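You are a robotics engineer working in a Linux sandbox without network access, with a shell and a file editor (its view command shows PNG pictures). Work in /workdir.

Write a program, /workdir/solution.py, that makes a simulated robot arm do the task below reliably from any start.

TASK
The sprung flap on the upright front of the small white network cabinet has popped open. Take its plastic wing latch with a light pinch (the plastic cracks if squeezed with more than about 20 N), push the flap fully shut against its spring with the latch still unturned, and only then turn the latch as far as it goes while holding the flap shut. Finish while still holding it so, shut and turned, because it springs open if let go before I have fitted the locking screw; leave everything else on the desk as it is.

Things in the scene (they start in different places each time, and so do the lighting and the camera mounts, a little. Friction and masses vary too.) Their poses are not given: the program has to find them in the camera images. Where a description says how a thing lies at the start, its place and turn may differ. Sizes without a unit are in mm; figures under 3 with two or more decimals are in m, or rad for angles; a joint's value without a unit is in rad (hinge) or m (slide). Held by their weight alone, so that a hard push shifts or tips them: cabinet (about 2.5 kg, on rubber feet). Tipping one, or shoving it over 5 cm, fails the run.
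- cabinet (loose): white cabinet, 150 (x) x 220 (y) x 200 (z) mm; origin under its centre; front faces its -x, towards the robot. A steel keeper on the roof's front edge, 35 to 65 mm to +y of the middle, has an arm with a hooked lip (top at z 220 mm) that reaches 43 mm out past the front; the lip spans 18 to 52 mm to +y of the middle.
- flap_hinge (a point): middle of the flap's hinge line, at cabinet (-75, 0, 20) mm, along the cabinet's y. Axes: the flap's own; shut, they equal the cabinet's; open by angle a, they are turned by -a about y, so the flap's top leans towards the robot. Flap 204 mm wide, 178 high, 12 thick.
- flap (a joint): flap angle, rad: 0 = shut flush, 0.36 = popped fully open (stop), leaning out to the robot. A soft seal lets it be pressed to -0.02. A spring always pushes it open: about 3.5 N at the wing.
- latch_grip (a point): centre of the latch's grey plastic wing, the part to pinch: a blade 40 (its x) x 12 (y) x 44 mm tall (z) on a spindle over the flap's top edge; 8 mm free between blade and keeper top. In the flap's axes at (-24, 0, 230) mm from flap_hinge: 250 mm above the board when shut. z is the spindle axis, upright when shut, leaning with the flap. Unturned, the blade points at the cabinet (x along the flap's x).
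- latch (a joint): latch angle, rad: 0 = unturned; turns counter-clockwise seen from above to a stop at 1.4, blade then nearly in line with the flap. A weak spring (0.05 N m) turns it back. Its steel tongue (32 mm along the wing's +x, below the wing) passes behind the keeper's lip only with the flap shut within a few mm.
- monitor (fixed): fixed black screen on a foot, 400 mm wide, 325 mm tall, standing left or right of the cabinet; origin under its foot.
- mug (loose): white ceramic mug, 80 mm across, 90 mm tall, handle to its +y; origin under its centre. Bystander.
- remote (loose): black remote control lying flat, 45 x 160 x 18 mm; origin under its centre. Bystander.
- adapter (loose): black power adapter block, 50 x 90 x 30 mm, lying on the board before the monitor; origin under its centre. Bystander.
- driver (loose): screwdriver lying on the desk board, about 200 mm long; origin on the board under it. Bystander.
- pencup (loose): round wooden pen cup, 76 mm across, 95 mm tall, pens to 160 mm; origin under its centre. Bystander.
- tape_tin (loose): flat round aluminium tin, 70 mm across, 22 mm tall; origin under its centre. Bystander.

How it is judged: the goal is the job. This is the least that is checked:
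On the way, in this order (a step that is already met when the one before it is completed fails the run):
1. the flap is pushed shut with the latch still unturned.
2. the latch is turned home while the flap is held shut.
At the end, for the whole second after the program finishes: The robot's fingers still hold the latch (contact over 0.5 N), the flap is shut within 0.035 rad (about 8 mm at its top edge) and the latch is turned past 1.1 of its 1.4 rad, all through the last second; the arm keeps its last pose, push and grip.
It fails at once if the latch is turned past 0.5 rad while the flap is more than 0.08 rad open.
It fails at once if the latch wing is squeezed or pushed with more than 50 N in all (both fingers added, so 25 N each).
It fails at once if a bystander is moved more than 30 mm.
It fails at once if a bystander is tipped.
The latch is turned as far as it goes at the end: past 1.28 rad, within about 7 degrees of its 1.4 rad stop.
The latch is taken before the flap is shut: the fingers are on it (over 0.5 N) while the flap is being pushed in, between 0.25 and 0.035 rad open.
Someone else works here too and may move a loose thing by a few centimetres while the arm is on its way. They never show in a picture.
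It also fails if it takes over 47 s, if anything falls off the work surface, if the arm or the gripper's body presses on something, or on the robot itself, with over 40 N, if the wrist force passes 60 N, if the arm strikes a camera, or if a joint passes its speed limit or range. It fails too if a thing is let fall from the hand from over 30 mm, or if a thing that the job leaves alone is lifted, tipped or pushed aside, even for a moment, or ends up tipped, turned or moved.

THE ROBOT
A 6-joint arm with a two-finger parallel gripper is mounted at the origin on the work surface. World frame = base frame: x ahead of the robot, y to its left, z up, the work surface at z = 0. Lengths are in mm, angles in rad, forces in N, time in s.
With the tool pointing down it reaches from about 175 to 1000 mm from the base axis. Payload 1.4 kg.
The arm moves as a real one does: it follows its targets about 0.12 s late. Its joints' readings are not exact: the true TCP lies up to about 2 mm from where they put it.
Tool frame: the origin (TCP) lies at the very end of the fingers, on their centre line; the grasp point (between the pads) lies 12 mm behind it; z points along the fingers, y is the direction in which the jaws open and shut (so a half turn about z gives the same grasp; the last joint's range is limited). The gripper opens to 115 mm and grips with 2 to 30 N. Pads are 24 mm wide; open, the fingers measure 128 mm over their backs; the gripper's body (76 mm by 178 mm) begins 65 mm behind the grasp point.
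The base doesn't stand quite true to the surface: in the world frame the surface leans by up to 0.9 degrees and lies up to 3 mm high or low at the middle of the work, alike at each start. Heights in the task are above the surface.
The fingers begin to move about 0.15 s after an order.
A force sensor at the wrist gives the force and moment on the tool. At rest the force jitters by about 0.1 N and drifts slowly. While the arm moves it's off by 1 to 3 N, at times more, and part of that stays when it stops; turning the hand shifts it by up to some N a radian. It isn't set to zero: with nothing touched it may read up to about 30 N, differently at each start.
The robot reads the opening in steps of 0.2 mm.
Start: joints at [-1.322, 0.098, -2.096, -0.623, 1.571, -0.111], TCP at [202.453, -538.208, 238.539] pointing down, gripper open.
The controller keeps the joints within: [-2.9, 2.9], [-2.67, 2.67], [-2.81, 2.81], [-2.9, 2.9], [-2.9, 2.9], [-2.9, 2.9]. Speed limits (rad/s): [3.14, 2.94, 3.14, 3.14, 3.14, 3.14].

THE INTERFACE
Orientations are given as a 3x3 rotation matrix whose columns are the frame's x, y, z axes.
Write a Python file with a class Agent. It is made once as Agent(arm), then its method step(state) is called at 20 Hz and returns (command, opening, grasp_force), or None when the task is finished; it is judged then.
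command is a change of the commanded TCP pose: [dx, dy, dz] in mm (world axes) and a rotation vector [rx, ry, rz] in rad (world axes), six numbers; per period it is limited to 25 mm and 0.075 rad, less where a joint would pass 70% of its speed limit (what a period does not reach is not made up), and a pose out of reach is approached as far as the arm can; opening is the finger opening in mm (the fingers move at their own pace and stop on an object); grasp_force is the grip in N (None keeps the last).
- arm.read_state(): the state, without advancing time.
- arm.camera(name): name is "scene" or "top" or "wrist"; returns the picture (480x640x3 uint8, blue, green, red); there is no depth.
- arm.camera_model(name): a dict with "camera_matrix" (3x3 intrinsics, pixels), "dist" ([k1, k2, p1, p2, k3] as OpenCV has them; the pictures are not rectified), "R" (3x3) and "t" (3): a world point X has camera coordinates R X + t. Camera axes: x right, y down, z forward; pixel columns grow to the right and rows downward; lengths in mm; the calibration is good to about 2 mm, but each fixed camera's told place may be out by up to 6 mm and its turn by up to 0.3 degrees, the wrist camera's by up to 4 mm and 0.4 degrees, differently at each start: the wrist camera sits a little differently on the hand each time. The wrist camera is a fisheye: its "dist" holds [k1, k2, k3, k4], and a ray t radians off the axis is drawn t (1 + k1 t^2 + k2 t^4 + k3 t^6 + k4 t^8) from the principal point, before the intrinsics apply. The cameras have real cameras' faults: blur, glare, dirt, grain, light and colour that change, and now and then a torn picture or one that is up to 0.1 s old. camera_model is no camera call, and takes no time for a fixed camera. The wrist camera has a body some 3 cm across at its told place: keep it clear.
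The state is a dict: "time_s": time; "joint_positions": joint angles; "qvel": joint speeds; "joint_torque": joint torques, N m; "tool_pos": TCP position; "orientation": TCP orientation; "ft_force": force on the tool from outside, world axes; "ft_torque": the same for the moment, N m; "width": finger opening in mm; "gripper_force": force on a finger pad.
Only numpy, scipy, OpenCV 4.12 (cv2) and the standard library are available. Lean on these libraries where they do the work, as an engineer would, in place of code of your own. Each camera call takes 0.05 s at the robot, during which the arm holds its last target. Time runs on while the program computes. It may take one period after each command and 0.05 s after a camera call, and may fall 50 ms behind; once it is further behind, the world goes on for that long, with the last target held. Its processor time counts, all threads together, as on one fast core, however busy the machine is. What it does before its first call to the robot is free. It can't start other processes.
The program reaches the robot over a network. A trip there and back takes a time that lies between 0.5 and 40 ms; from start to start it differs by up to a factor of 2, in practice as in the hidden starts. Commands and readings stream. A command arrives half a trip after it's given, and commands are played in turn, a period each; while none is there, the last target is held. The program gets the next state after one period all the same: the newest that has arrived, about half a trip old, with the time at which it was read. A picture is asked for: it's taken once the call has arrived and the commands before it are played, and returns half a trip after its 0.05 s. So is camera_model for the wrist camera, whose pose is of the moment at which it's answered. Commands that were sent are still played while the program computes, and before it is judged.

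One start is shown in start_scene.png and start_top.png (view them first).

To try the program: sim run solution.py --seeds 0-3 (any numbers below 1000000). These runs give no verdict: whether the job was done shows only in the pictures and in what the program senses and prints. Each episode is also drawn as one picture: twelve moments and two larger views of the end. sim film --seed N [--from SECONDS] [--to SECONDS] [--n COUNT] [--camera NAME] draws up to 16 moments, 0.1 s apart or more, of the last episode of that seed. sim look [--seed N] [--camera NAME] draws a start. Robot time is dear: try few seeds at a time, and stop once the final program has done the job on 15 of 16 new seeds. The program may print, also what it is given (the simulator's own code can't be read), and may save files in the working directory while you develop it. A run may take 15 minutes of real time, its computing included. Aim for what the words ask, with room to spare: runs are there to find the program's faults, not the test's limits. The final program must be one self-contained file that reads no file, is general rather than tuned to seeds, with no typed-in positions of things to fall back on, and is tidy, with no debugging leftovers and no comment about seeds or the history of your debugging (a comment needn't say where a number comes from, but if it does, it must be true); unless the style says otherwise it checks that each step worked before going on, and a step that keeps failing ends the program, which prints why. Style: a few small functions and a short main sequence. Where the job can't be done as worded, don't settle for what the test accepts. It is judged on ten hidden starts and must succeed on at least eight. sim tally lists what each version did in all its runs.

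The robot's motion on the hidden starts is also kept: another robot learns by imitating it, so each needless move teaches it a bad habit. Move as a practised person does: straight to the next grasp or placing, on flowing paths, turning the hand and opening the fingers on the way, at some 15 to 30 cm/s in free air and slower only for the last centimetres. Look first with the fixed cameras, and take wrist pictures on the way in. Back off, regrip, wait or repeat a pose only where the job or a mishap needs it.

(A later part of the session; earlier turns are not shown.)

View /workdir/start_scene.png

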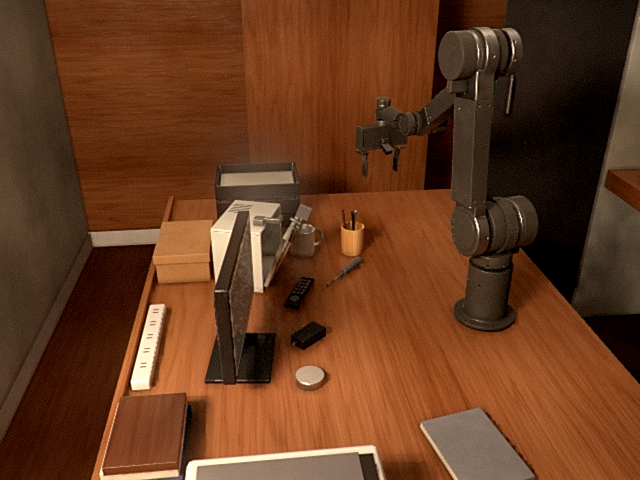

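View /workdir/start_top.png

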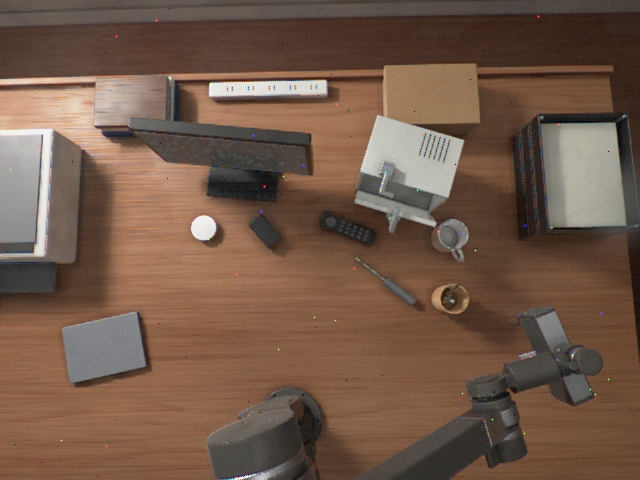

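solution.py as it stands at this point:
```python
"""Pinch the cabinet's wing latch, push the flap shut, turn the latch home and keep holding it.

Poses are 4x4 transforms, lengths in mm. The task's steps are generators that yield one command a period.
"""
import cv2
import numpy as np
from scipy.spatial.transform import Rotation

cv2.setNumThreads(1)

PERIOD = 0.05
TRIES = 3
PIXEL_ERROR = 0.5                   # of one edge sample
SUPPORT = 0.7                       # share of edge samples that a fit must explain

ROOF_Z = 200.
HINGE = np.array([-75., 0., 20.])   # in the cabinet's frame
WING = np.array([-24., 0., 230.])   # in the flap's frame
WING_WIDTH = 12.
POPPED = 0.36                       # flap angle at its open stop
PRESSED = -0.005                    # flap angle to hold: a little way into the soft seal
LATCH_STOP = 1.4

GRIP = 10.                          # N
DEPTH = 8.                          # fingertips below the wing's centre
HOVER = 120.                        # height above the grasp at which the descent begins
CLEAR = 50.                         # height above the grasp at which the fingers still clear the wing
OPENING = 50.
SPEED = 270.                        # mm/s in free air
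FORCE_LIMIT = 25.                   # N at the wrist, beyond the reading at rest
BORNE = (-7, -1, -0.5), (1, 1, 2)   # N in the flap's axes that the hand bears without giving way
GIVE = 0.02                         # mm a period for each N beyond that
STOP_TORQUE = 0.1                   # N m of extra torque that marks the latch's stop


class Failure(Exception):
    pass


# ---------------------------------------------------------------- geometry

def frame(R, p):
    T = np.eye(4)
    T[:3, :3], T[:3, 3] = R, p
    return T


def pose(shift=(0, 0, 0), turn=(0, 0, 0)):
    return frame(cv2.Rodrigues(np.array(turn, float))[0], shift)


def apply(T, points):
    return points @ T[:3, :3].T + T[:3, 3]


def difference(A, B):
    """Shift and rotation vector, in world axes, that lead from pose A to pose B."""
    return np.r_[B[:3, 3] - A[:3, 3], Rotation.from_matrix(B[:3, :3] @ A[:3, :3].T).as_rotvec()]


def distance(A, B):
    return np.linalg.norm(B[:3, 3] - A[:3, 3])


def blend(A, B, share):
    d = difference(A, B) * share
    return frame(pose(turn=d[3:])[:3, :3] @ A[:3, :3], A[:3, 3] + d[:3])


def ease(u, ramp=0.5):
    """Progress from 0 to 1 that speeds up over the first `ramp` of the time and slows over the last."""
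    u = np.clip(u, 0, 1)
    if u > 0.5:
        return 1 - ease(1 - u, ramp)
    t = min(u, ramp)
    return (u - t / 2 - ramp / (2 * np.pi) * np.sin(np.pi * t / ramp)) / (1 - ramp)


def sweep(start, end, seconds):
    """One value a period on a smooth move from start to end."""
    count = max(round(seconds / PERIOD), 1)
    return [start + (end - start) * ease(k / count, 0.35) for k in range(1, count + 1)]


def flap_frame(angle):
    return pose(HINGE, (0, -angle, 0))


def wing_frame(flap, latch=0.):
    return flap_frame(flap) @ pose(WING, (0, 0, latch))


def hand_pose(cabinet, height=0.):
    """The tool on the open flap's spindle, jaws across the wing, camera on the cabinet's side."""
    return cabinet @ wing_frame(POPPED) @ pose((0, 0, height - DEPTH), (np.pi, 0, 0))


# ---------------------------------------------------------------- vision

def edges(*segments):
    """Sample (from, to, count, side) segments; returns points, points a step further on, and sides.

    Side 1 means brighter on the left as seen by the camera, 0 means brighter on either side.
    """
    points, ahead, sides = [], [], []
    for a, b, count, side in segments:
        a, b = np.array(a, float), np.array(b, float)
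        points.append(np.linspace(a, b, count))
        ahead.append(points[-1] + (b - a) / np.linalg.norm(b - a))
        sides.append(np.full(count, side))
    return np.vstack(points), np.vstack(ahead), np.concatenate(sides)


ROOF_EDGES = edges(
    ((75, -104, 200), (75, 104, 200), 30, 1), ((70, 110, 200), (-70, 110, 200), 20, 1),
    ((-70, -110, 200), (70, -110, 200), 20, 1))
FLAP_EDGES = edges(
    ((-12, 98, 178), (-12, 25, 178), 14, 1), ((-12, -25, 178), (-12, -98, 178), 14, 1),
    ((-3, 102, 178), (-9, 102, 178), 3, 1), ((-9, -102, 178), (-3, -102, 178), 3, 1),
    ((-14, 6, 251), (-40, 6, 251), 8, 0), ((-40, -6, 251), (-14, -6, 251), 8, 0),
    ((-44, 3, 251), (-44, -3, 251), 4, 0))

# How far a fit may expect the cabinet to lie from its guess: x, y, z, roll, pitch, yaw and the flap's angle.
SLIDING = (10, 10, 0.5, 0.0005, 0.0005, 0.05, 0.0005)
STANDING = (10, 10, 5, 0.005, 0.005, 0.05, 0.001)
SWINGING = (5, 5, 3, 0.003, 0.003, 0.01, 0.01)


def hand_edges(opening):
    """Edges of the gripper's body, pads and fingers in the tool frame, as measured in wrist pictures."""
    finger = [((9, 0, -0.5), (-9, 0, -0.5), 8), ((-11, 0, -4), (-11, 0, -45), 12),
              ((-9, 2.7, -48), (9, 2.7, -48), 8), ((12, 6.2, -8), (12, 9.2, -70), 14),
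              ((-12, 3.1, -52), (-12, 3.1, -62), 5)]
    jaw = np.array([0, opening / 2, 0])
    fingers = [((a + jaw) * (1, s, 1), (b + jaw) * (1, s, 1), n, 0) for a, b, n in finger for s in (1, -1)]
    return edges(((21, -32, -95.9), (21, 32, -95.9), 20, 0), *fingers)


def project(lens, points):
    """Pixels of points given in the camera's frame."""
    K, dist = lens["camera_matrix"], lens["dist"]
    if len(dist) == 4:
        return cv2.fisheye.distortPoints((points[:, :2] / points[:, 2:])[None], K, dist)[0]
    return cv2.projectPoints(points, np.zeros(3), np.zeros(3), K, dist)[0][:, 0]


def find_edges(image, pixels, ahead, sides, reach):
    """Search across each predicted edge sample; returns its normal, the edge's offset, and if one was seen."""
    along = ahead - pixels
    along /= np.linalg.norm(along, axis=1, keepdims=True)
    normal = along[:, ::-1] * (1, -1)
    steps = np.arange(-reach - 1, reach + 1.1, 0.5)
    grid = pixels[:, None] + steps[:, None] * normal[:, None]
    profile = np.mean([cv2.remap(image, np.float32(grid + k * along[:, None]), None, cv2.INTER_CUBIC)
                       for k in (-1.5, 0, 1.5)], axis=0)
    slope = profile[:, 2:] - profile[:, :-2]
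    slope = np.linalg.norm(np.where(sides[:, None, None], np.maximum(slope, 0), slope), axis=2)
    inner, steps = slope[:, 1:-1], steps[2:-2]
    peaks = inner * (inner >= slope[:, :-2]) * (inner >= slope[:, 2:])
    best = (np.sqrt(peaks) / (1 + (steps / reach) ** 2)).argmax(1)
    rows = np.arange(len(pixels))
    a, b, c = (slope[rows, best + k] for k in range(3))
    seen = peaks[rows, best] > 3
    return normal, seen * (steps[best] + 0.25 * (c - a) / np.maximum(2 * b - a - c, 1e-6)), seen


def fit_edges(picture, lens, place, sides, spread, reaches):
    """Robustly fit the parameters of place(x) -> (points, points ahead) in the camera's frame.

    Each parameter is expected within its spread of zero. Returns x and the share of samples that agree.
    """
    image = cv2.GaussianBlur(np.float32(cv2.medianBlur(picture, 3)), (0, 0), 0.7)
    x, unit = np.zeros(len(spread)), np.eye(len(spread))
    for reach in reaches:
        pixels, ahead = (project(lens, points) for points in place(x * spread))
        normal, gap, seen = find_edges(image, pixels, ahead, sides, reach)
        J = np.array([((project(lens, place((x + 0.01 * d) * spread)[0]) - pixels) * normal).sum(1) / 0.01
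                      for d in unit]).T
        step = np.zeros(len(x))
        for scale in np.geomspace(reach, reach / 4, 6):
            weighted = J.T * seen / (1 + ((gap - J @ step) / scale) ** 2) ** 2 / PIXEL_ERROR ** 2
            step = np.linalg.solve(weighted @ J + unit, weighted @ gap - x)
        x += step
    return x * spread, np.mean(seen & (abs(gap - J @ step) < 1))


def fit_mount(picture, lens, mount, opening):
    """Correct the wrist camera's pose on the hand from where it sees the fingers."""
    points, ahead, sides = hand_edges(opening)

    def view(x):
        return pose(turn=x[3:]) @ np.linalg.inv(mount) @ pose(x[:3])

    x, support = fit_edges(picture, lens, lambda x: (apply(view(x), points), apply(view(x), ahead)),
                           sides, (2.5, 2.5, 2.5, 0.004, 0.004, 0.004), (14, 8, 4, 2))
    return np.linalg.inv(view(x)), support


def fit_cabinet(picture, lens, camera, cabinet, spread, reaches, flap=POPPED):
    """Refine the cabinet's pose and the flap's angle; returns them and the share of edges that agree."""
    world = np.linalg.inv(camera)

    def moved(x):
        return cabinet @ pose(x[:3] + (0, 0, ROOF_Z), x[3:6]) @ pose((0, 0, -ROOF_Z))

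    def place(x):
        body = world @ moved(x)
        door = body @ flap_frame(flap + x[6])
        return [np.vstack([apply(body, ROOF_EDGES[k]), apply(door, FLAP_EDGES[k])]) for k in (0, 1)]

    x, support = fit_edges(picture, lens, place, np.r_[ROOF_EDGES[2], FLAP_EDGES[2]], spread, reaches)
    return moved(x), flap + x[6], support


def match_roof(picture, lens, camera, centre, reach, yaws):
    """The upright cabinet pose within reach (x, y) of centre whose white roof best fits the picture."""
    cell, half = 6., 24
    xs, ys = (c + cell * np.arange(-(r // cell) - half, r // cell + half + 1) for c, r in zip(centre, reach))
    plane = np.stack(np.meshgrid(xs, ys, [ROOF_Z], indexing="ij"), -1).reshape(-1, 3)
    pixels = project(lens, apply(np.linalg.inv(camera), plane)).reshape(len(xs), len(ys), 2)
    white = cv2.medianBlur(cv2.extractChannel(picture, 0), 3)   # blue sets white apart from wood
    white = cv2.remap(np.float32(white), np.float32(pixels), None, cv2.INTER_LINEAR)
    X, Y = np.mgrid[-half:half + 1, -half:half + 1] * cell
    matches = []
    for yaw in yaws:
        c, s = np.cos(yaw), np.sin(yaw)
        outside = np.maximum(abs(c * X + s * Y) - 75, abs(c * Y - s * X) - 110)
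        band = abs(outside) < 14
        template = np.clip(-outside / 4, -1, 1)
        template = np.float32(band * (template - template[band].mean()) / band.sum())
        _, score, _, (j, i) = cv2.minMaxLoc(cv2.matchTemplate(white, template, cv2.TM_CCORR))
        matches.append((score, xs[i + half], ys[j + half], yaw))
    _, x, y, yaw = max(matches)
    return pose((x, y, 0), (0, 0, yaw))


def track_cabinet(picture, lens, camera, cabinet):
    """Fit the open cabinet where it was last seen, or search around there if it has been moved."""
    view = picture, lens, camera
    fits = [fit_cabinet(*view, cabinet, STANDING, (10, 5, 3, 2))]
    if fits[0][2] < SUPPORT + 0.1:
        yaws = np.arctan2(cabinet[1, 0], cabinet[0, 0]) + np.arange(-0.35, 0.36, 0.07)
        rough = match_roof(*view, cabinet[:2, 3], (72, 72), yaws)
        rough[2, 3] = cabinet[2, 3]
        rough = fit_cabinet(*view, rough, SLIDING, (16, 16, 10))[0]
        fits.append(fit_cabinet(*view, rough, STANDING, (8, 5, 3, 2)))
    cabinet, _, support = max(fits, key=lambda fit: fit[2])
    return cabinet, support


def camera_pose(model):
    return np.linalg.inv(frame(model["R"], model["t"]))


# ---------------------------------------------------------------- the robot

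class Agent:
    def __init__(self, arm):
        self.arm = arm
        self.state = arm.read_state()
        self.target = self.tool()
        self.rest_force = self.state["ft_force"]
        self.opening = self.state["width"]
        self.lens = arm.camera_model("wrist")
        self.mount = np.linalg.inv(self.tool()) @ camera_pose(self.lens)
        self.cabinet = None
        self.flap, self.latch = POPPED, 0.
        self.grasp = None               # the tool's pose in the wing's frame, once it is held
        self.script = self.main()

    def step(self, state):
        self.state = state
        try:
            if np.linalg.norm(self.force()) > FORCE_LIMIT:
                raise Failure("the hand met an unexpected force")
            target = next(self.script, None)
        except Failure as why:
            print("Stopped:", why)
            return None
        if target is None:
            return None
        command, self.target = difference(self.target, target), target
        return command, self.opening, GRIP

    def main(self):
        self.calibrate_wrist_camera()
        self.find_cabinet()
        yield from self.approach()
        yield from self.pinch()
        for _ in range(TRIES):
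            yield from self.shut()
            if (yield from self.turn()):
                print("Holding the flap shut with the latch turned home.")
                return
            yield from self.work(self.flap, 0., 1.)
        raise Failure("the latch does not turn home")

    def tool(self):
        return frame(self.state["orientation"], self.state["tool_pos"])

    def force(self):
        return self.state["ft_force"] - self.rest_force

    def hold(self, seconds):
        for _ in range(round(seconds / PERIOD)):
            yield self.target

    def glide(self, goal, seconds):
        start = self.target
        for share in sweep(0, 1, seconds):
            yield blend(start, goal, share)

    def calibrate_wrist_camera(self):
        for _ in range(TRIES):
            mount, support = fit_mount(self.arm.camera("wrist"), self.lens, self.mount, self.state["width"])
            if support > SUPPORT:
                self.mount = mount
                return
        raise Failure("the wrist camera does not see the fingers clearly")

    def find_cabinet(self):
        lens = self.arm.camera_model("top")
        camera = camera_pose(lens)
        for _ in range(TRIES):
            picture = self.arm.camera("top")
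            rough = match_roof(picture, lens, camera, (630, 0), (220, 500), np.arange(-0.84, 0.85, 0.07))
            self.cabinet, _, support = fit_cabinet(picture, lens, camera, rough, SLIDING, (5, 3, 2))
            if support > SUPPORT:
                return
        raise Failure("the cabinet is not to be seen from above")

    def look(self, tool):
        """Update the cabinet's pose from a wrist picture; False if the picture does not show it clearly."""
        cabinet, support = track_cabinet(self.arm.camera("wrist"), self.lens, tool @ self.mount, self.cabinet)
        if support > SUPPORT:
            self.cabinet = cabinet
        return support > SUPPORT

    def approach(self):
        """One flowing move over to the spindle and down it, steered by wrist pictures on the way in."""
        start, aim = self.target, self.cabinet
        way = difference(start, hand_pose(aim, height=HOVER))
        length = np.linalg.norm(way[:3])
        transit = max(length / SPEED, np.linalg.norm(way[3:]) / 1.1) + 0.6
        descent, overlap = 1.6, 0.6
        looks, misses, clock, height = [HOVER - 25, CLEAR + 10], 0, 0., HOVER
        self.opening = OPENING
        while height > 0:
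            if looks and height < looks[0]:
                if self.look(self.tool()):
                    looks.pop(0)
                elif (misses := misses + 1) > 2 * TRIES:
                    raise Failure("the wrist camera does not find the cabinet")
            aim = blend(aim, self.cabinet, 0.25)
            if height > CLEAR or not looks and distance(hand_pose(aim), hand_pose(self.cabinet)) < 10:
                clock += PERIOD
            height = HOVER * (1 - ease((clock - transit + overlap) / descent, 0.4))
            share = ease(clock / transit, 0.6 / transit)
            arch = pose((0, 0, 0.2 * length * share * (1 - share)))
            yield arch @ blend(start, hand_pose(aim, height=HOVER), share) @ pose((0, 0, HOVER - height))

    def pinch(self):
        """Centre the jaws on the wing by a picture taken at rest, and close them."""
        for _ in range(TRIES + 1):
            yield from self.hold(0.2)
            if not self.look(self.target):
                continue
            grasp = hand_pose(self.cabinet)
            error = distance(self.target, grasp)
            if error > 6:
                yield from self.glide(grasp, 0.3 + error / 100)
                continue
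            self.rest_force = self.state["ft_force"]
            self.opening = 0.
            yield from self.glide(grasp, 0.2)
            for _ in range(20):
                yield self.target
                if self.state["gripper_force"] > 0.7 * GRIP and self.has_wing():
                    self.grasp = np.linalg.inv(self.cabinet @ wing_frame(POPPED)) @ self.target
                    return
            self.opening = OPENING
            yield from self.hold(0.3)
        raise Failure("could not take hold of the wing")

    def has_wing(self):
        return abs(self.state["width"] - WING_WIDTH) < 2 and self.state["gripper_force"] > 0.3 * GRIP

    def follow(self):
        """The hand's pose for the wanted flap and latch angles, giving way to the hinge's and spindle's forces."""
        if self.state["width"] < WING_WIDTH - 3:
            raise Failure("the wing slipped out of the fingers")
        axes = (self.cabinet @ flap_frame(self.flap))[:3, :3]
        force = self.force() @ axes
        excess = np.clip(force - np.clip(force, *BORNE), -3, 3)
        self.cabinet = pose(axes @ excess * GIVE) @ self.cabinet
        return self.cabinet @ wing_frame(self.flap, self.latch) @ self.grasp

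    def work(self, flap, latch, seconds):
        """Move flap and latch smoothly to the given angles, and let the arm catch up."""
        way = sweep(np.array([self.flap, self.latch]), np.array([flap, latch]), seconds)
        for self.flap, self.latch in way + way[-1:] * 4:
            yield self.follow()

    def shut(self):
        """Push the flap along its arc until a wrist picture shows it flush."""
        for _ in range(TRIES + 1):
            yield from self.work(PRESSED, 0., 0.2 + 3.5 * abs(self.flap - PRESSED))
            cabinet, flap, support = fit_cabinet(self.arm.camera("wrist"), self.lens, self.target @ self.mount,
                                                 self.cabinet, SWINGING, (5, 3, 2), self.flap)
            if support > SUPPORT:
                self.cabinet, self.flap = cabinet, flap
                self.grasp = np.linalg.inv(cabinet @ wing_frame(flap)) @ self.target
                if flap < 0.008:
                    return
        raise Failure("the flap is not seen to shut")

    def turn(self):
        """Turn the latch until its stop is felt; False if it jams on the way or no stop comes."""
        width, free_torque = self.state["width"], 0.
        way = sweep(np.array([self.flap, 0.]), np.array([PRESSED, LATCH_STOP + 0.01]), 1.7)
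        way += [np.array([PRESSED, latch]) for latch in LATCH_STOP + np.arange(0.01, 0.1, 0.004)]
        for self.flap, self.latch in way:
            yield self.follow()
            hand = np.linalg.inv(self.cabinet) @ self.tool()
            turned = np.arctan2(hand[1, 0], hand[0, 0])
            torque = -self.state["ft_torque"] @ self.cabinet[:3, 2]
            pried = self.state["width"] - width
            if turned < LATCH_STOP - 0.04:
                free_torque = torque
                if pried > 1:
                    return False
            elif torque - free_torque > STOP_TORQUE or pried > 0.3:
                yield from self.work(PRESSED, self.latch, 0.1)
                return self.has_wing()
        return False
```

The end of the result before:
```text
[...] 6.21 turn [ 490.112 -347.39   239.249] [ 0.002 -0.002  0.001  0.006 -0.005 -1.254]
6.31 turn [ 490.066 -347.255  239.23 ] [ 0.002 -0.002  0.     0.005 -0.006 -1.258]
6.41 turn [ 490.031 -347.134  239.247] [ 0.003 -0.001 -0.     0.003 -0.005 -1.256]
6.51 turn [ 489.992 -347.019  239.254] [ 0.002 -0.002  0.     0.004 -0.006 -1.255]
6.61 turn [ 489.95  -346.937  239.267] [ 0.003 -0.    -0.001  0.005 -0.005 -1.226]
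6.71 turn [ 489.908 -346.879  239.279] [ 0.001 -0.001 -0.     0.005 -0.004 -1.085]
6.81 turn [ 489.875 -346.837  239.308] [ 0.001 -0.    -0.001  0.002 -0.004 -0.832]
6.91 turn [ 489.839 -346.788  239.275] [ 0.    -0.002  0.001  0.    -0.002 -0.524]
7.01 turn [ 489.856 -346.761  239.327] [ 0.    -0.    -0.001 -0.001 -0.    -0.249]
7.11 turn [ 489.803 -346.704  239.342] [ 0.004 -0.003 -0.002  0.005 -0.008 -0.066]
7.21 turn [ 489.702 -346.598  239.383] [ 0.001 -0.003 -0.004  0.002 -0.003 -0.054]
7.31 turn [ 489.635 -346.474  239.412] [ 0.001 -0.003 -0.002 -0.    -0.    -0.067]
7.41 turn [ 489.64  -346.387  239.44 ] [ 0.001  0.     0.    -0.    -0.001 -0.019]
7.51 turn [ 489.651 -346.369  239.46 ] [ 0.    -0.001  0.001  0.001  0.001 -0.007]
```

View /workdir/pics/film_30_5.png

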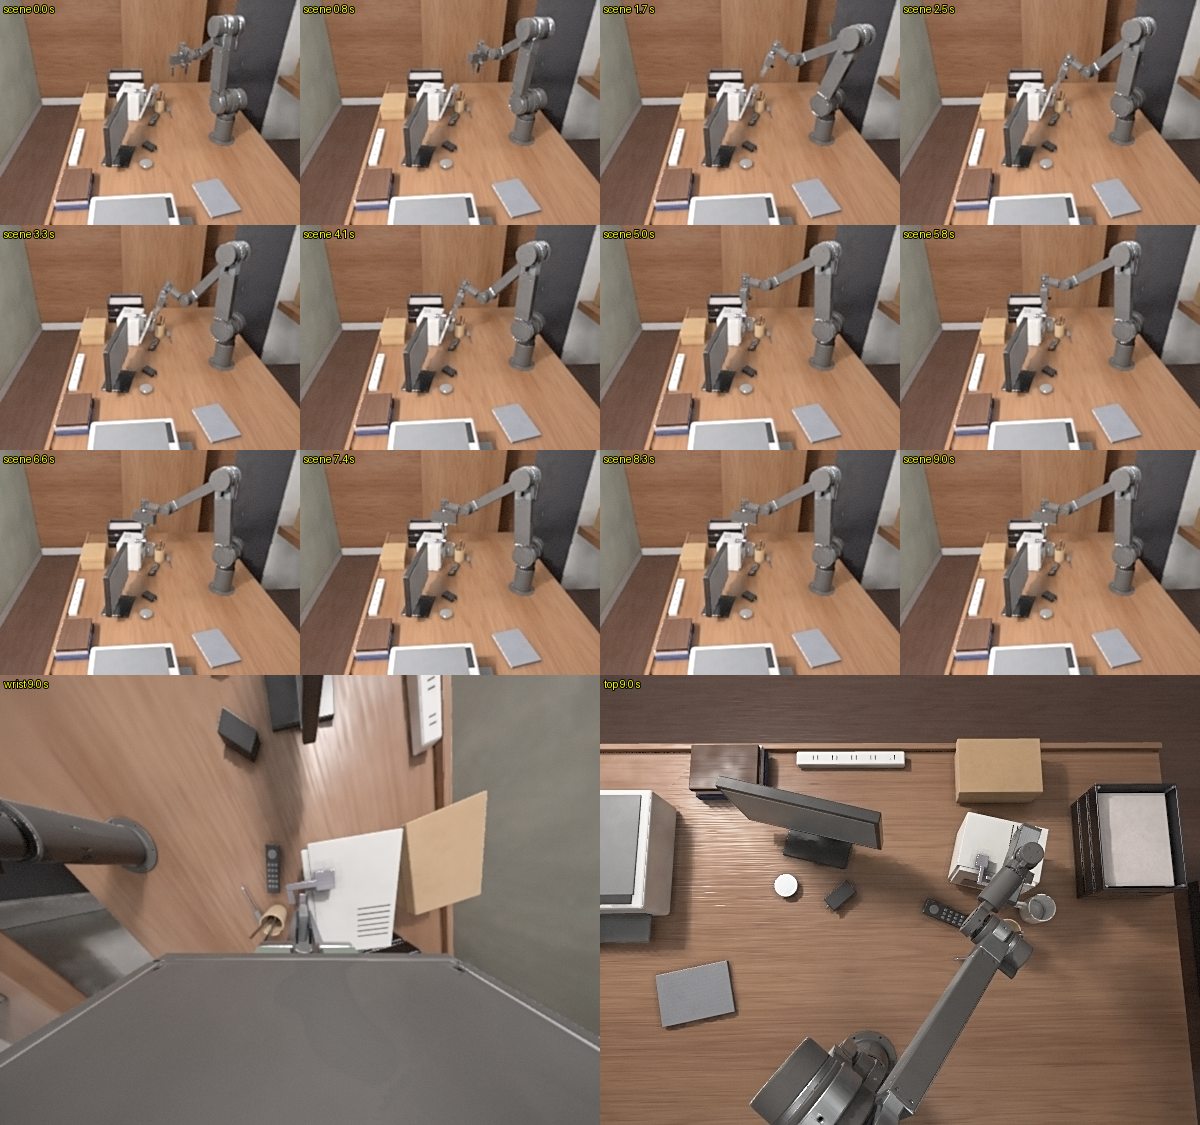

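```bash
cd /workdir; python3 - <<'E'
s=open('solution.py').read()
s=s.replace("OPENING = 50.\n","OPENING = 64.                       # of the fingers on the way in\n").replace("FORCE_LIMIT = 25. ","FORCE_LIMIT = 35. ")
s=s.replace("def follow(self):","def follow(self, flap, latch):").replace('''        axes = (self.cabinet @ flap_frame(self.flap))[:3, :3]
''','''        self.flap, self.latch = flap, latch
        axes = (self.cabinet @ flap_frame(flap))[:3, :3]
''').replace("wing_frame(self.flap, self.latch) @ self.grasp","wing_frame(flap, latch) @ self.grasp")
s=s.replace("for self.flap, self.latch in way","for angles in way").replace("self.follow()","self.follow(*angles)")
s=s.replace("way += [np.array([PRESSED, latch]) for","way += [(PRESSED, latch) for")
s=s.replace("""The hand's pose for the wanted flap and latch angles, giving way to the hinge's and spindle's forces.""","""The hand's pose for these angles, giving way to the forces of hinge and spindle.""")
s=s.replace("""# How far a fit may expect the cabinet to lie from its guess: x, y, z, roll, pitch, yaw and the flap's angle.""","""# How far a fit expects the cabinet to lie from its guess: x, y, z, roll, pitch, yaw, flap angle.""")
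s=s.replace('''            if height > CLEAR or not looks and distance(hand_pose(aim), hand_pose(self.cabinet)) < 10:
''','''            lined_up = not looks and distance(hand_pose(aim), hand_pose(self.cabinet)) < 10
            if height > CLEAR or lined_up:
''')
open('solution.py','w').write(s)
E
cat solution.py devtail.py > dev.py; cat >> dev.py <<'E'
    def find_cabinet(s):
        _A.find_cabinet(s);k=np.sign(s.cabinet[1,3]);s.cabinet=s.cabinet@pose((-28*k,30*k,0),(0,0,-.15*k))
E
sim run dev.py --seeds 9-10; sed -n '/^# -* the robot/,$p' solution.py
```

```text
seed 9: ran (9.46 s)
  peaks (forces smoothed over 0.04 s; joint_speed as a share of its limit): {'wrist_N': 9.27, 'joint_speed': 0.4}
  printed:
    mount [ 0.5 -1.2  2. ] 0.99
    fit [ 507.1 -196.2  227.1] [-0.01 -0.   -1.  ] flap 0.360 sup 0.94 t 0.00
    fit [ 541.9 -251.9  220. ] [-0.    0.04  8.4 ] flap 0.360 sup 0.15 t 2.20
    fit [ 500.4 -199.5  221.2] [-0.01  0.02 -1.33] flap 0.359 sup 0.84 t 2.20
    fit [ 501.2 -199.5  222.1] [-0.3   0.68 -1.22] flap 0.360 sup 0.90 t 2.20
    fit [ 502.1 -197.   221.9] [-1.09  0.85 -1.47] flap 0.360 sup 0.81 t 2.51
    fit [ 502.3 -198.3  222. ] [-0.52  1.17 -1.15] flap 0.360 sup 0.94 t 3.56
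    fit [ 501.5 -198.   223.1] [-0.66  1.16 -0.96] flap -0.008 sup 0.94 t 5.86
    Holding the flap shut with the latch turned home.
    END flap -0.008 sup 0.63 latchcmd 1.414 width 12.0 gripmax 10.1 F [-7.1 -2.4 -3.4] [2.4 3.2 6.8] [-3.4 -2.  -3.4] grasp [ 0.3 -0.1 -9. ]
    /workdir/runs/r685_-199.pk
seed 10: ran (11.22 s, 0.06 s of it while the program computed)
  peaks (forces smoothed over 0.04 s; joint_speed as a share of its limit): {'wrist_N': 7.55, 'joint_speed': 0.4}
  printed:
    mount [ 2.4  2.2 -1. ] 1.0
    fit [468.8 198.6 226.2] [ -0.    0.  -13.3] flap 0.360 sup 0.93 t 0.00
    fit [456.1 262.2 237.2] [  0.05  -0.11 -22.69] flap 0.360 sup 0.21 t 3.81
    fit [468.4 196.9 224.1] [ -0.02   0.02 -13.1 ] flap 0.359 sup 0.85 t 3.81
    fit [468.7 197.5 224.9] [ -0.52   0.46 -13.14] flap 0.359 sup 0.98 t 3.81
    fit [469.2 198.  224.6] [ -0.64   0.71 -13.15] flap 0.360 sup 0.94 t 4.17
    fit [469.6 199.8 221.8] [ -0.75   0.79 -13.29] flap 0.360 sup 0.96 t 5.22
    fit [468.5 200.  222.2] [ -1.01   0.78 -13.2 ] flap -0.010 sup 0.91 t 7.52
    Holding the flap shut with the latch turned home.
    END flap -0.002 sup 0.73 latchcmd 1.422 width 12.0 gripmax 10.1 F [-6.1 -3.3 -6.6] [2.4 3.2 3.6] [-3.3  0.9  1.6] grasp [ 0.1 -0.2 -9.4]
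    /workdir/runs/r642_157.pk
seed 9 drawn, picture: /workdir/pics/film_32_9.png
seed 10 drawn, picture: /workdir/pics/film_32_10.png
2 run
# ---------------------------------------------------------------- the robot

class Agent:
    def __init__(self, arm):
        self.arm = arm
        self.state = arm.read_state()
        self.target = self.tool()
        self.rest_force = self.state["ft_force"]
        self.opening = self.state["width"]
        self.lens = arm.camera_model("wrist")
        self.mount = np.linalg.inv(self.tool()) @ camera_pose(self.lens)
        self.cabinet = None
        self.flap, self.latch = POPPED, 0.
        self.grasp = None               # the tool's pose in the wing's frame, once it is held
        self.script = self.main()

    def step(self, state):
        self.state = state
        try:
            if np.linalg.norm(self.force()) > FORCE_LIMIT:
                raise Failure("the hand met an unexpected force")
            target = next(self.script, None)
        except Failure as why:
            print("Stopped:", why)
            return None
        if target is None:
            return None
        command, self.target = difference(self.target, target), target
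        return command, self.opening, GRIP

    def main(self):
        self.calibrate_wrist_camera()
        self.find_cabinet()
        yield from self.approach()
        yield from self.pinch()
        for _ in range(TRIES):
            yield from self.shut()
            if (yield from self.turn()):
                print("Holding the flap shut with the latch turned home.")
                return
            yield from self.work(self.flap, 0., 1.)
        raise Failure("the latch does not turn home")

    def tool(self):
        return frame(self.state["orientation"], self.state["tool_pos"])

    def force(self):
        return self.state["ft_force"] - self.rest_force

    def hold(self, seconds):
        for _ in range(round(seconds / PERIOD)):
            yield self.target

    def glide(self, goal, seconds):
        start = self.target
        for share in sweep(0, 1, seconds):
            yield blend(start, goal, share)

    def calibrate_wrist_camera(self):
        for _ in range(TRIES):
            mount, support = fit_mount(self.arm.camera("wrist"), self.lens, self.mount, self.state["width"])
            if support > SUPPORT:
                self.mount = mount
                return
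        raise Failure("the wrist camera does not see the fingers clearly")

    def find_cabinet(self):
        lens = self.arm.camera_model("top")
        camera = camera_pose(lens)
        for _ in range(TRIES):
            picture = self.arm.camera("top")
            rough = match_roof(picture, lens, camera, (630, 0), (220, 500), np.arange(-0.84, 0.85, 0.07))
            self.cabinet, _, support = fit_cabinet(picture, lens, camera, rough, SLIDING, (5, 3, 2))
            if support > SUPPORT:
                return
        raise Failure("the cabinet is not to be seen from above")

    def look(self, tool):
        """Update the cabinet's pose from a wrist picture; False if the picture does not show it clearly."""
        cabinet, support = track_cabinet(self.arm.camera("wrist"), self.lens, tool @ self.mount, self.cabinet)
        if support > SUPPORT:
            self.cabinet = cabinet
        return support > SUPPORT

    def approach(self):
        """One flowing move over to the spindle and down it, steered by wrist pictures on the way in."""
        start, aim = self.target, self.cabinet
        way = difference(start, hand_pose(aim, height=HOVER))
        length = np.linalg.norm(way[:3])
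        transit = max(length / SPEED, np.linalg.norm(way[3:]) / 1.1) + 0.6
        descent, overlap = 1.6, 0.6
        looks, misses, clock, height = [HOVER - 25, CLEAR + 10], 0, 0., HOVER
        self.opening = OPENING
        while height > 0:
            if looks and height < looks[0]:
                if self.look(self.tool()):
                    looks.pop(0)
                elif (misses := misses + 1) > 2 * TRIES:
                    raise Failure("the wrist camera does not find the cabinet")
            aim = blend(aim, self.cabinet, 0.25)
            lined_up = not looks and distance(hand_pose(aim), hand_pose(self.cabinet)) < 10
            if height > CLEAR or lined_up:
                clock += PERIOD
            height = HOVER * (1 - ease((clock - transit + overlap) / descent, 0.4))
            share = ease(clock / transit, 0.6 / transit)
            arch = pose((0, 0, 0.2 * length * share * (1 - share)))
            yield arch @ blend(start, hand_pose(aim, height=HOVER), share) @ pose((0, 0, HOVER - height))

    def pinch(self):
        """Centre the jaws on the wing by a picture taken at rest, and close them."""
        for _ in range(TRIES + 1):
            yield from self.hold(0.2)
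            if not self.look(self.target):
                continue
            grasp = hand_pose(self.cabinet)
            error = distance(self.target, grasp)
            if error > 6:
                yield from self.glide(grasp, 0.3 + error / 100)
                continue
            self.rest_force = self.state["ft_force"]
            self.opening = 0.
            yield from self.glide(grasp, 0.2)
            for _ in range(20):
                yield self.target
                if self.state["gripper_force"] > 0.7 * GRIP and self.has_wing():
                    self.grasp = np.linalg.inv(self.cabinet @ wing_frame(POPPED)) @ self.target
                    return
            self.opening = OPENING
            yield from self.hold(0.3)
        raise Failure("could not take hold of the wing")

    def has_wing(self):
        return abs(self.state["width"] - WING_WIDTH) < 2 and self.state["gripper_force"] > 0.3 * GRIP

    def follow(self, flap, latch):
        """The hand's pose for these angles, giving way to the forces of hinge and spindle."""
        if self.state["width"] < WING_WIDTH - 3:
            raise Failure("the wing slipped out of the fingers")
        self.flap, self.latch = flap, latch
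        axes = (self.cabinet @ flap_frame(flap))[:3, :3]
        force = self.force() @ axes
        excess = np.clip(force - np.clip(force, *BORNE), -3, 3)
        self.cabinet = pose(axes @ excess * GIVE) @ self.cabinet
        return self.cabinet @ wing_frame(flap, latch) @ self.grasp

    def work(self, flap, latch, seconds):
        """Move flap and latch smoothly to the given angles, and let the arm catch up."""
        way = sweep(np.array([self.flap, self.latch]), np.array([flap, latch]), seconds)
        for angles in way + way[-1:] * 4:
            yield self.follow(*angles)

    def shut(self):
        """Push the flap along its arc until a wrist picture shows it flush."""
        for _ in range(TRIES + 1):
            yield from self.work(PRESSED, 0., 0.2 + 3.5 * abs(self.flap - PRESSED))
            cabinet, flap, support = fit_cabinet(self.arm.camera("wrist"), self.lens, self.target @ self.mount,
                                                 self.cabinet, SWINGING, (5, 3, 2), self.flap)
            if support > SUPPORT:
                self.cabinet, self.flap = cabinet, flap
                self.grasp = np.linalg.inv(cabinet @ wing_frame(flap)) @ self.target
                if flap < 0.008:
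                    return
        raise Failure("the flap is not seen to shut")

    def turn(self):
        """Turn the latch until its stop is felt; False if it jams on the way or no stop comes."""
        width, free_torque = self.state["width"], 0.
        way = sweep(np.array([self.flap, 0.]), np.array([PRESSED, LATCH_STOP + 0.01]), 1.7)
        way += [(PRESSED, latch) for latch in LATCH_STOP + np.arange(0.01, 0.1, 0.004)]
        for angles in way:
            yield self.follow(*angles)
            hand = np.linalg.inv(self.cabinet) @ self.tool()
            turned = np.arctan2(hand[1, 0], hand[0, 0])
            torque = -self.state["ft_torque"] @ self.cabinet[:3, 2]
            pried = self.state["width"] - width
            if turned < LATCH_STOP - 0.04:
                free_torque = torque
                if pried > 1:
                    return False
            elif torque - free_torque > STOP_TORQUE or pried > 0.3:
                yield from self.work(PRESSED, self.latch, 0.1)
                return self.has_wing()
        return False
```

```bash
cd /workdir; python3 - <<'E'
s=open('solution.py').read()
s=s.replace('''SUPPORT = 0.7                       # share of edge samples that a fit must explain
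''','''SUPPORT = 0.7                       # share of edge samples that a fit must explain
WEAK_SUPPORT = 0.63                 # the same where edges are tiny or partly hidden
DESK = (630, 0), (220, 500)         # centre and half size of the area searched for the cabinet
''')
s=s.replace("camera, (630, 0), (220, 500), np","camera, *DESK, np")
s=s.replace('''(5, 3, 2))
            if support > SUPPORT:''','''(5, 3, 2))
            if support > WEAK_SUPPORT:''').replace('''self.flap)
            if support > SUPPORT:''','''self.flap)
            if support > WEAK_SUPPORT:''')
s=s.replace("is not to be seen from above","is not found in the top picture")
open('solution.py','w').write(s)
E
grep -n WEAK solution.py; awk 'length>112' solution.py; sim run solution.py --seeds 100-107
```

```text
15:WEAK_SUPPORT = 0.63                 # the same where edges are tiny or partly hidden
330:            if support > WEAK_SUPPORT:
414:            if support > WEAK_SUPPORT:
seed 100: ran (11.11 s)
  peaks (forces smoothed over 0.04 s; joint_speed as a share of its limit): {'wrist_N': 12.56, 'joint_speed': 0.4}
  printed:
    Holding the flap shut with the latch turned home.
seed 101: ran (8.96 s)
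  peaks (forces smoothed over 0.04 s; joint_speed as a share of its limit): {'wrist_N': 14.4, 'joint_speed': 0.4}
  printed:
    Holding the flap shut with the latch turned home.
seed 102: ran (10.7 s, 0.08 s of it while the program computed)
  peaks (forces smoothed over 0.04 s; joint_speed as a share of its limit): {'wrist_N': 11.94, 'joint_speed': 0.4}
  printed:
    Holding the flap shut with the latch turned home.
seed 103: ran (10.77 s)
  peaks (forces smoothed over 0.04 s; joint_speed as a share of its limit): {'wrist_N': 11.97, 'joint_speed': 0.4}
  printed:
    Holding the flap shut with the latch turned home.
seed 104: ran (10.86 s)
  peaks (forces smoothed over 0.04 s; joint_speed as a share of its limit): {'wrist_N': 13.17, 'joint_speed': 0.4}
  printed:
    Holding the flap shut with the latch turned home.
seed 105: ran (10.76 s)
  peaks (forces smoothed over 0.04 s; joint_speed as a share of its limit): {'wrist_N': 12.92, 'joint_speed': 0.4}
  printed:
    Holding the flap shut with the latch turned home.
seed 106: ran (9.27 s)
  peaks (forces smoothed over 0.04 s; joint_speed as a share of its limit): {'wrist_N': 17.8, 'joint_speed': 0.4}
  printed:
    Holding the flap shut with the latch turned home.
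seed 107: ran (10.71 s)
  peaks (forces smoothed over 0.04 s; joint_speed as a share of its limit): {'wrist_N': 12.77, 'joint_speed': 0.4}
  printed:
    Holding the flap shut with the latch turned home.
seed 100 drawn, picture: /workdir/pics/film_40_100.png
seed 101 drawn, picture: /workdir/pics/film_40_101.png
seed 102 drawn, picture: /workdir/pics/film_40_102.png
seed 103 drawn, picture: /workdir/pics/film_40_103.png
seed 104 drawn, picture: /workdir/pics/film_40_104.png
seed 105 drawn, picture: /workdir/pics/film_40_105.png
seed 106 drawn, picture: /workdir/pics/film_40_106.png
seed 107 drawn, picture: /workdir/pics/film_40_107.png
8 run
```

```bash
cd /workdir; sim run solution.py --seeds 108-115 | grep -v drawn; python3 -c "
import cv2,glob,numpy as np
for n,r in (('m.png',range(100,108)),('m2.png',range(108,116))):
    o=[cv2.imread(glob.glob('pics/film_*_%d.png'%s)[0])[675:] for s in r]
    o=[np.hstack([i[60:340,120:520],i[20:300,640:1160]]) for i in o]
    cv2.imwrite(n,np.vstack([np.hstack(o[i:i+2]) for i in range(0,8,2)]))"
```

View /workdir/m.png

View /workdir/m2.png

```text
seed 108: ran (11.01 s)
  peaks (forces smoothed over 0.04 s; joint_speed as a share of its limit): {'wrist_N': 14.99, 'joint_speed': 0.4}
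  printed:
    Holding the flap shut with the latch turned home.
seed 109: ran (8.86 s)
  peaks (forces smoothed over 0.04 s; joint_speed as a share of its limit): {'wrist_N': 16.01, 'joint_speed': 0.4}
  printed:
    Holding the flap shut with the latch turned home.
seed 110: ran (9.01 s)
  peaks (forces smoothed over 0.04 s; joint_speed as a share of its limit): {'wrist_N': 11.05, 'joint_speed': 0.4}
  printed:
    Holding the flap shut with the latch turned home.
seed 111: ran (10.52 s)
  peaks (forces smoothed over 0.04 s; joint_speed as a share of its limit): {'wrist_N': 14.6, 'joint_speed': 0.4}
  printed:
    Holding the flap shut with the latch turned home.
seed 112: ran (11.12 s)
  peaks (forces smoothed over 0.04 s; joint_speed as a share of its limit): {'wrist_N': 12.33, 'joint_speed': 0.4}
  printed:
    Holding the flap shut with the latch turned home.
seed 113: ran (10.56 s)
  peaks (forces smoothed over 0.04 s; joint_speed as a share of its limit): {'wrist_N': 11.85, 'joint_speed': 0.4}
  printed:
    Holding the flap shut with the latch turned home.
seed 114: ran (9.32 s, 0.1 s of it while the program computed)
  peaks (forces smoothed over 0.04 s; joint_speed as a share of its limit): {'wrist_N': 13.21, 'joint_speed': 0.4}
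  printed:
    Holding the flap shut with the latch turned home.
seed 115: ran (9.11 s)
  peaks (forces smoothed over 0.04 s; joint_speed as a share of its limit): {'wrist_N': 8.49, 'joint_speed': 0.4}
  printed:
    Holding the flap shut with the latch turned home.
8 run
```

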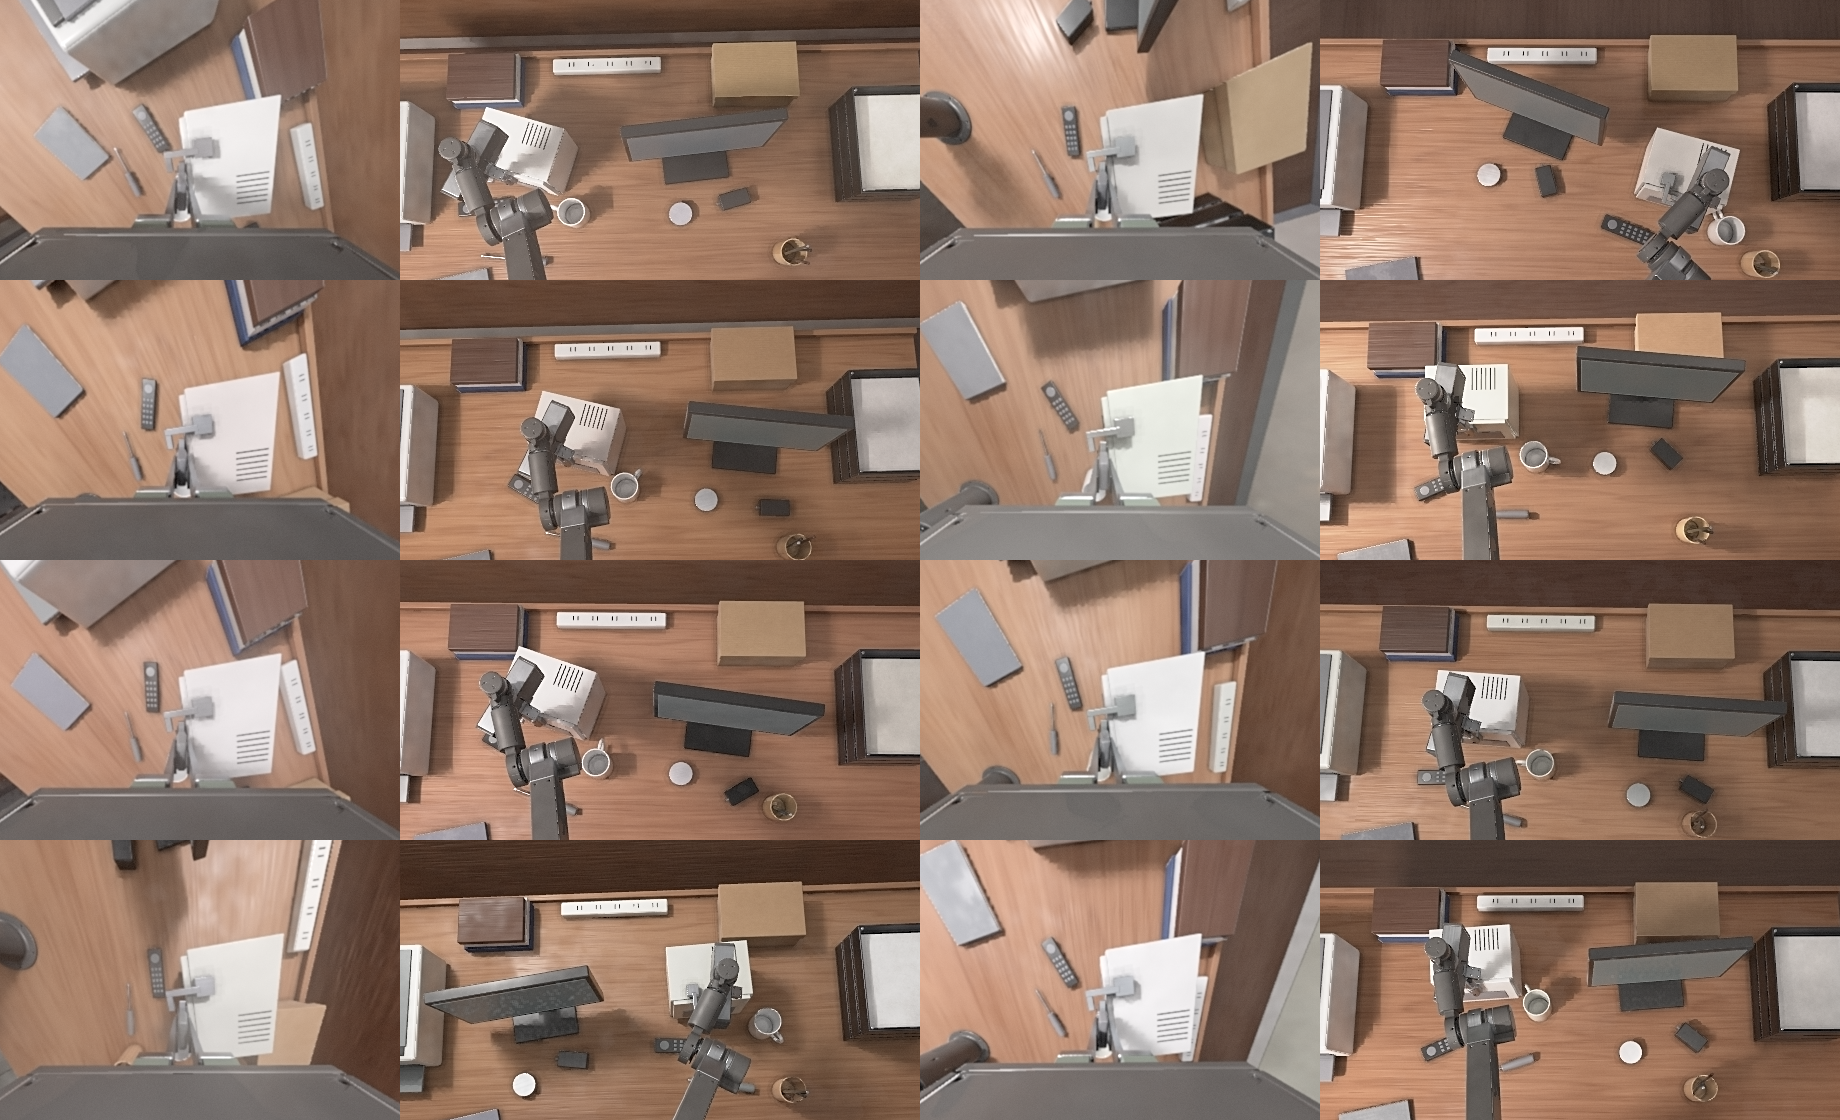

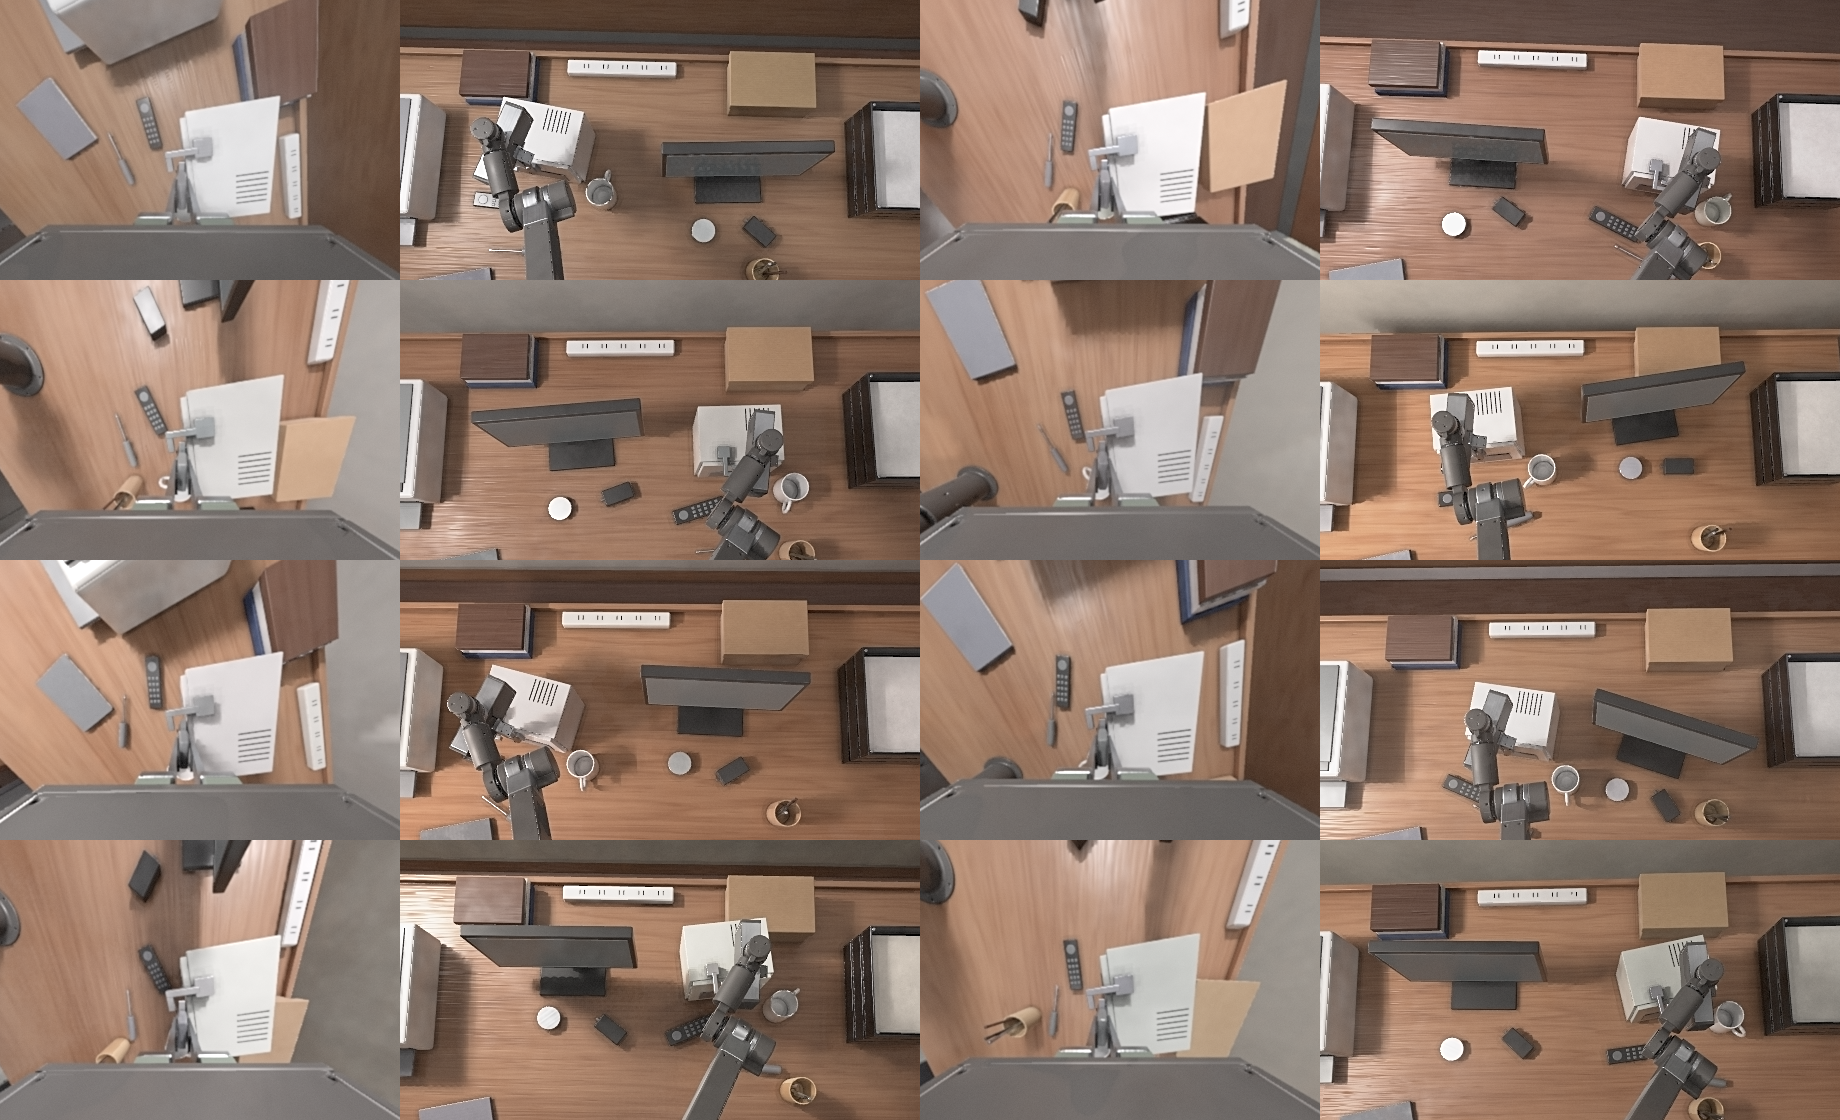

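```bash
cd /workdir; sim tally; sed -n 1,42p solution.py; grep -nE "open\(|pickle|seed|dbg" solution.py
```

```text
version 1, grab.py: 2 runs, on seeds 0-1; peak wrist force 0 N, highest fall 0 mm, largest shift of a thing to be left alone 0 mm
version 2, grab.py: 12 runs, on seeds 2-13; peak wrist force 0 N, highest fall 0 mm, largest shift of a thing to be left alone 0 mm
version 3, ex1.py: 4 runs, on seeds 0-3; peak wrist force 2 N, highest fall 0 mm, largest shift of a thing to be left alone 0 mm
version 4, dev.py: 2 runs, on seeds 0-1; peak wrist force 25 N, highest fall 0 mm, largest shift of a thing to be left alone 0 mm
version 5, dev.py: 4 runs, on seeds 0-3; peak wrist force 13 N, highest fall 0 mm, largest shift of a thing to be left alone 0 mm
version 6, dev.py: 6 runs, on seeds 3-8; peak wrist force 19 N, highest fall 0 mm, largest shift of a thing to be left alone 0 mm
version 7, dev.py: 2 runs, on seeds 9-10; peak wrist force 9 N, highest fall 0 mm, largest shift of a thing to be left alone 0 mm
version 8, solution.py as it stands: 16 runs, on seeds 100-115; peak wrist force 18 N, highest fall 0 mm, largest shift of a thing to be left alone 0 mm
"""Pinch the cabinet's wing latch, push the flap shut, turn the latch home and keep holding it.

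Poses are 4x4 transforms, lengths in mm. The task's steps are generators that yield one command a period.
"""
import cv2
import numpy as np
from scipy.spatial.transform import Rotation

cv2.setNumThreads(1)

PERIOD = 0.05
TRIES = 3
PIXEL_ERROR = 0.5                   # of one edge sample
SUPPORT = 0.7                       # share of edge samples that a fit must explain
WEAK_SUPPORT = 0.63                 # the same where edges are tiny or partly hidden
DESK = (630, 0), (220, 500)         # centre and half size of the area searched for the cabinet

ROOF_Z = 200.
HINGE = np.array([-75., 0., 20.])   # in the cabinet's frame
WING = np.array([-24., 0., 230.])   # in the flap's frame
WING_WIDTH = 12.
POPPED = 0.36                       # flap angle at its open stop
PRESSED = -0.005                    # flap angle to hold: a little way into the soft seal
LATCH_STOP = 1.4

GRIP = 10.                          # N
DEPTH = 8.                          # fingertips below the wing's centre
HOVER = 120.                        # height above the grasp at which the descent begins
CLEAR = 50.                         # height above the grasp at which the fingers still clear the wing
OPENING = 64.                       # of the fingers on the way in
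SPEED = 270.                        # mm/s in free air
FORCE_LIMIT = 35.                   # N at the wrist, beyond the reading at rest
BORNE = (-7, -1, -0.5), (1, 1, 2)   # N in the flap's axes that the hand bears without giving way
GIVE = 0.02                         # mm a period for each N beyond that
STOP_TORQUE = 0.1                   # N m of extra torque that marks the latch's stop


class Failure(Exception):
    pass


# ---------------------------------------------------------------- geometry
```

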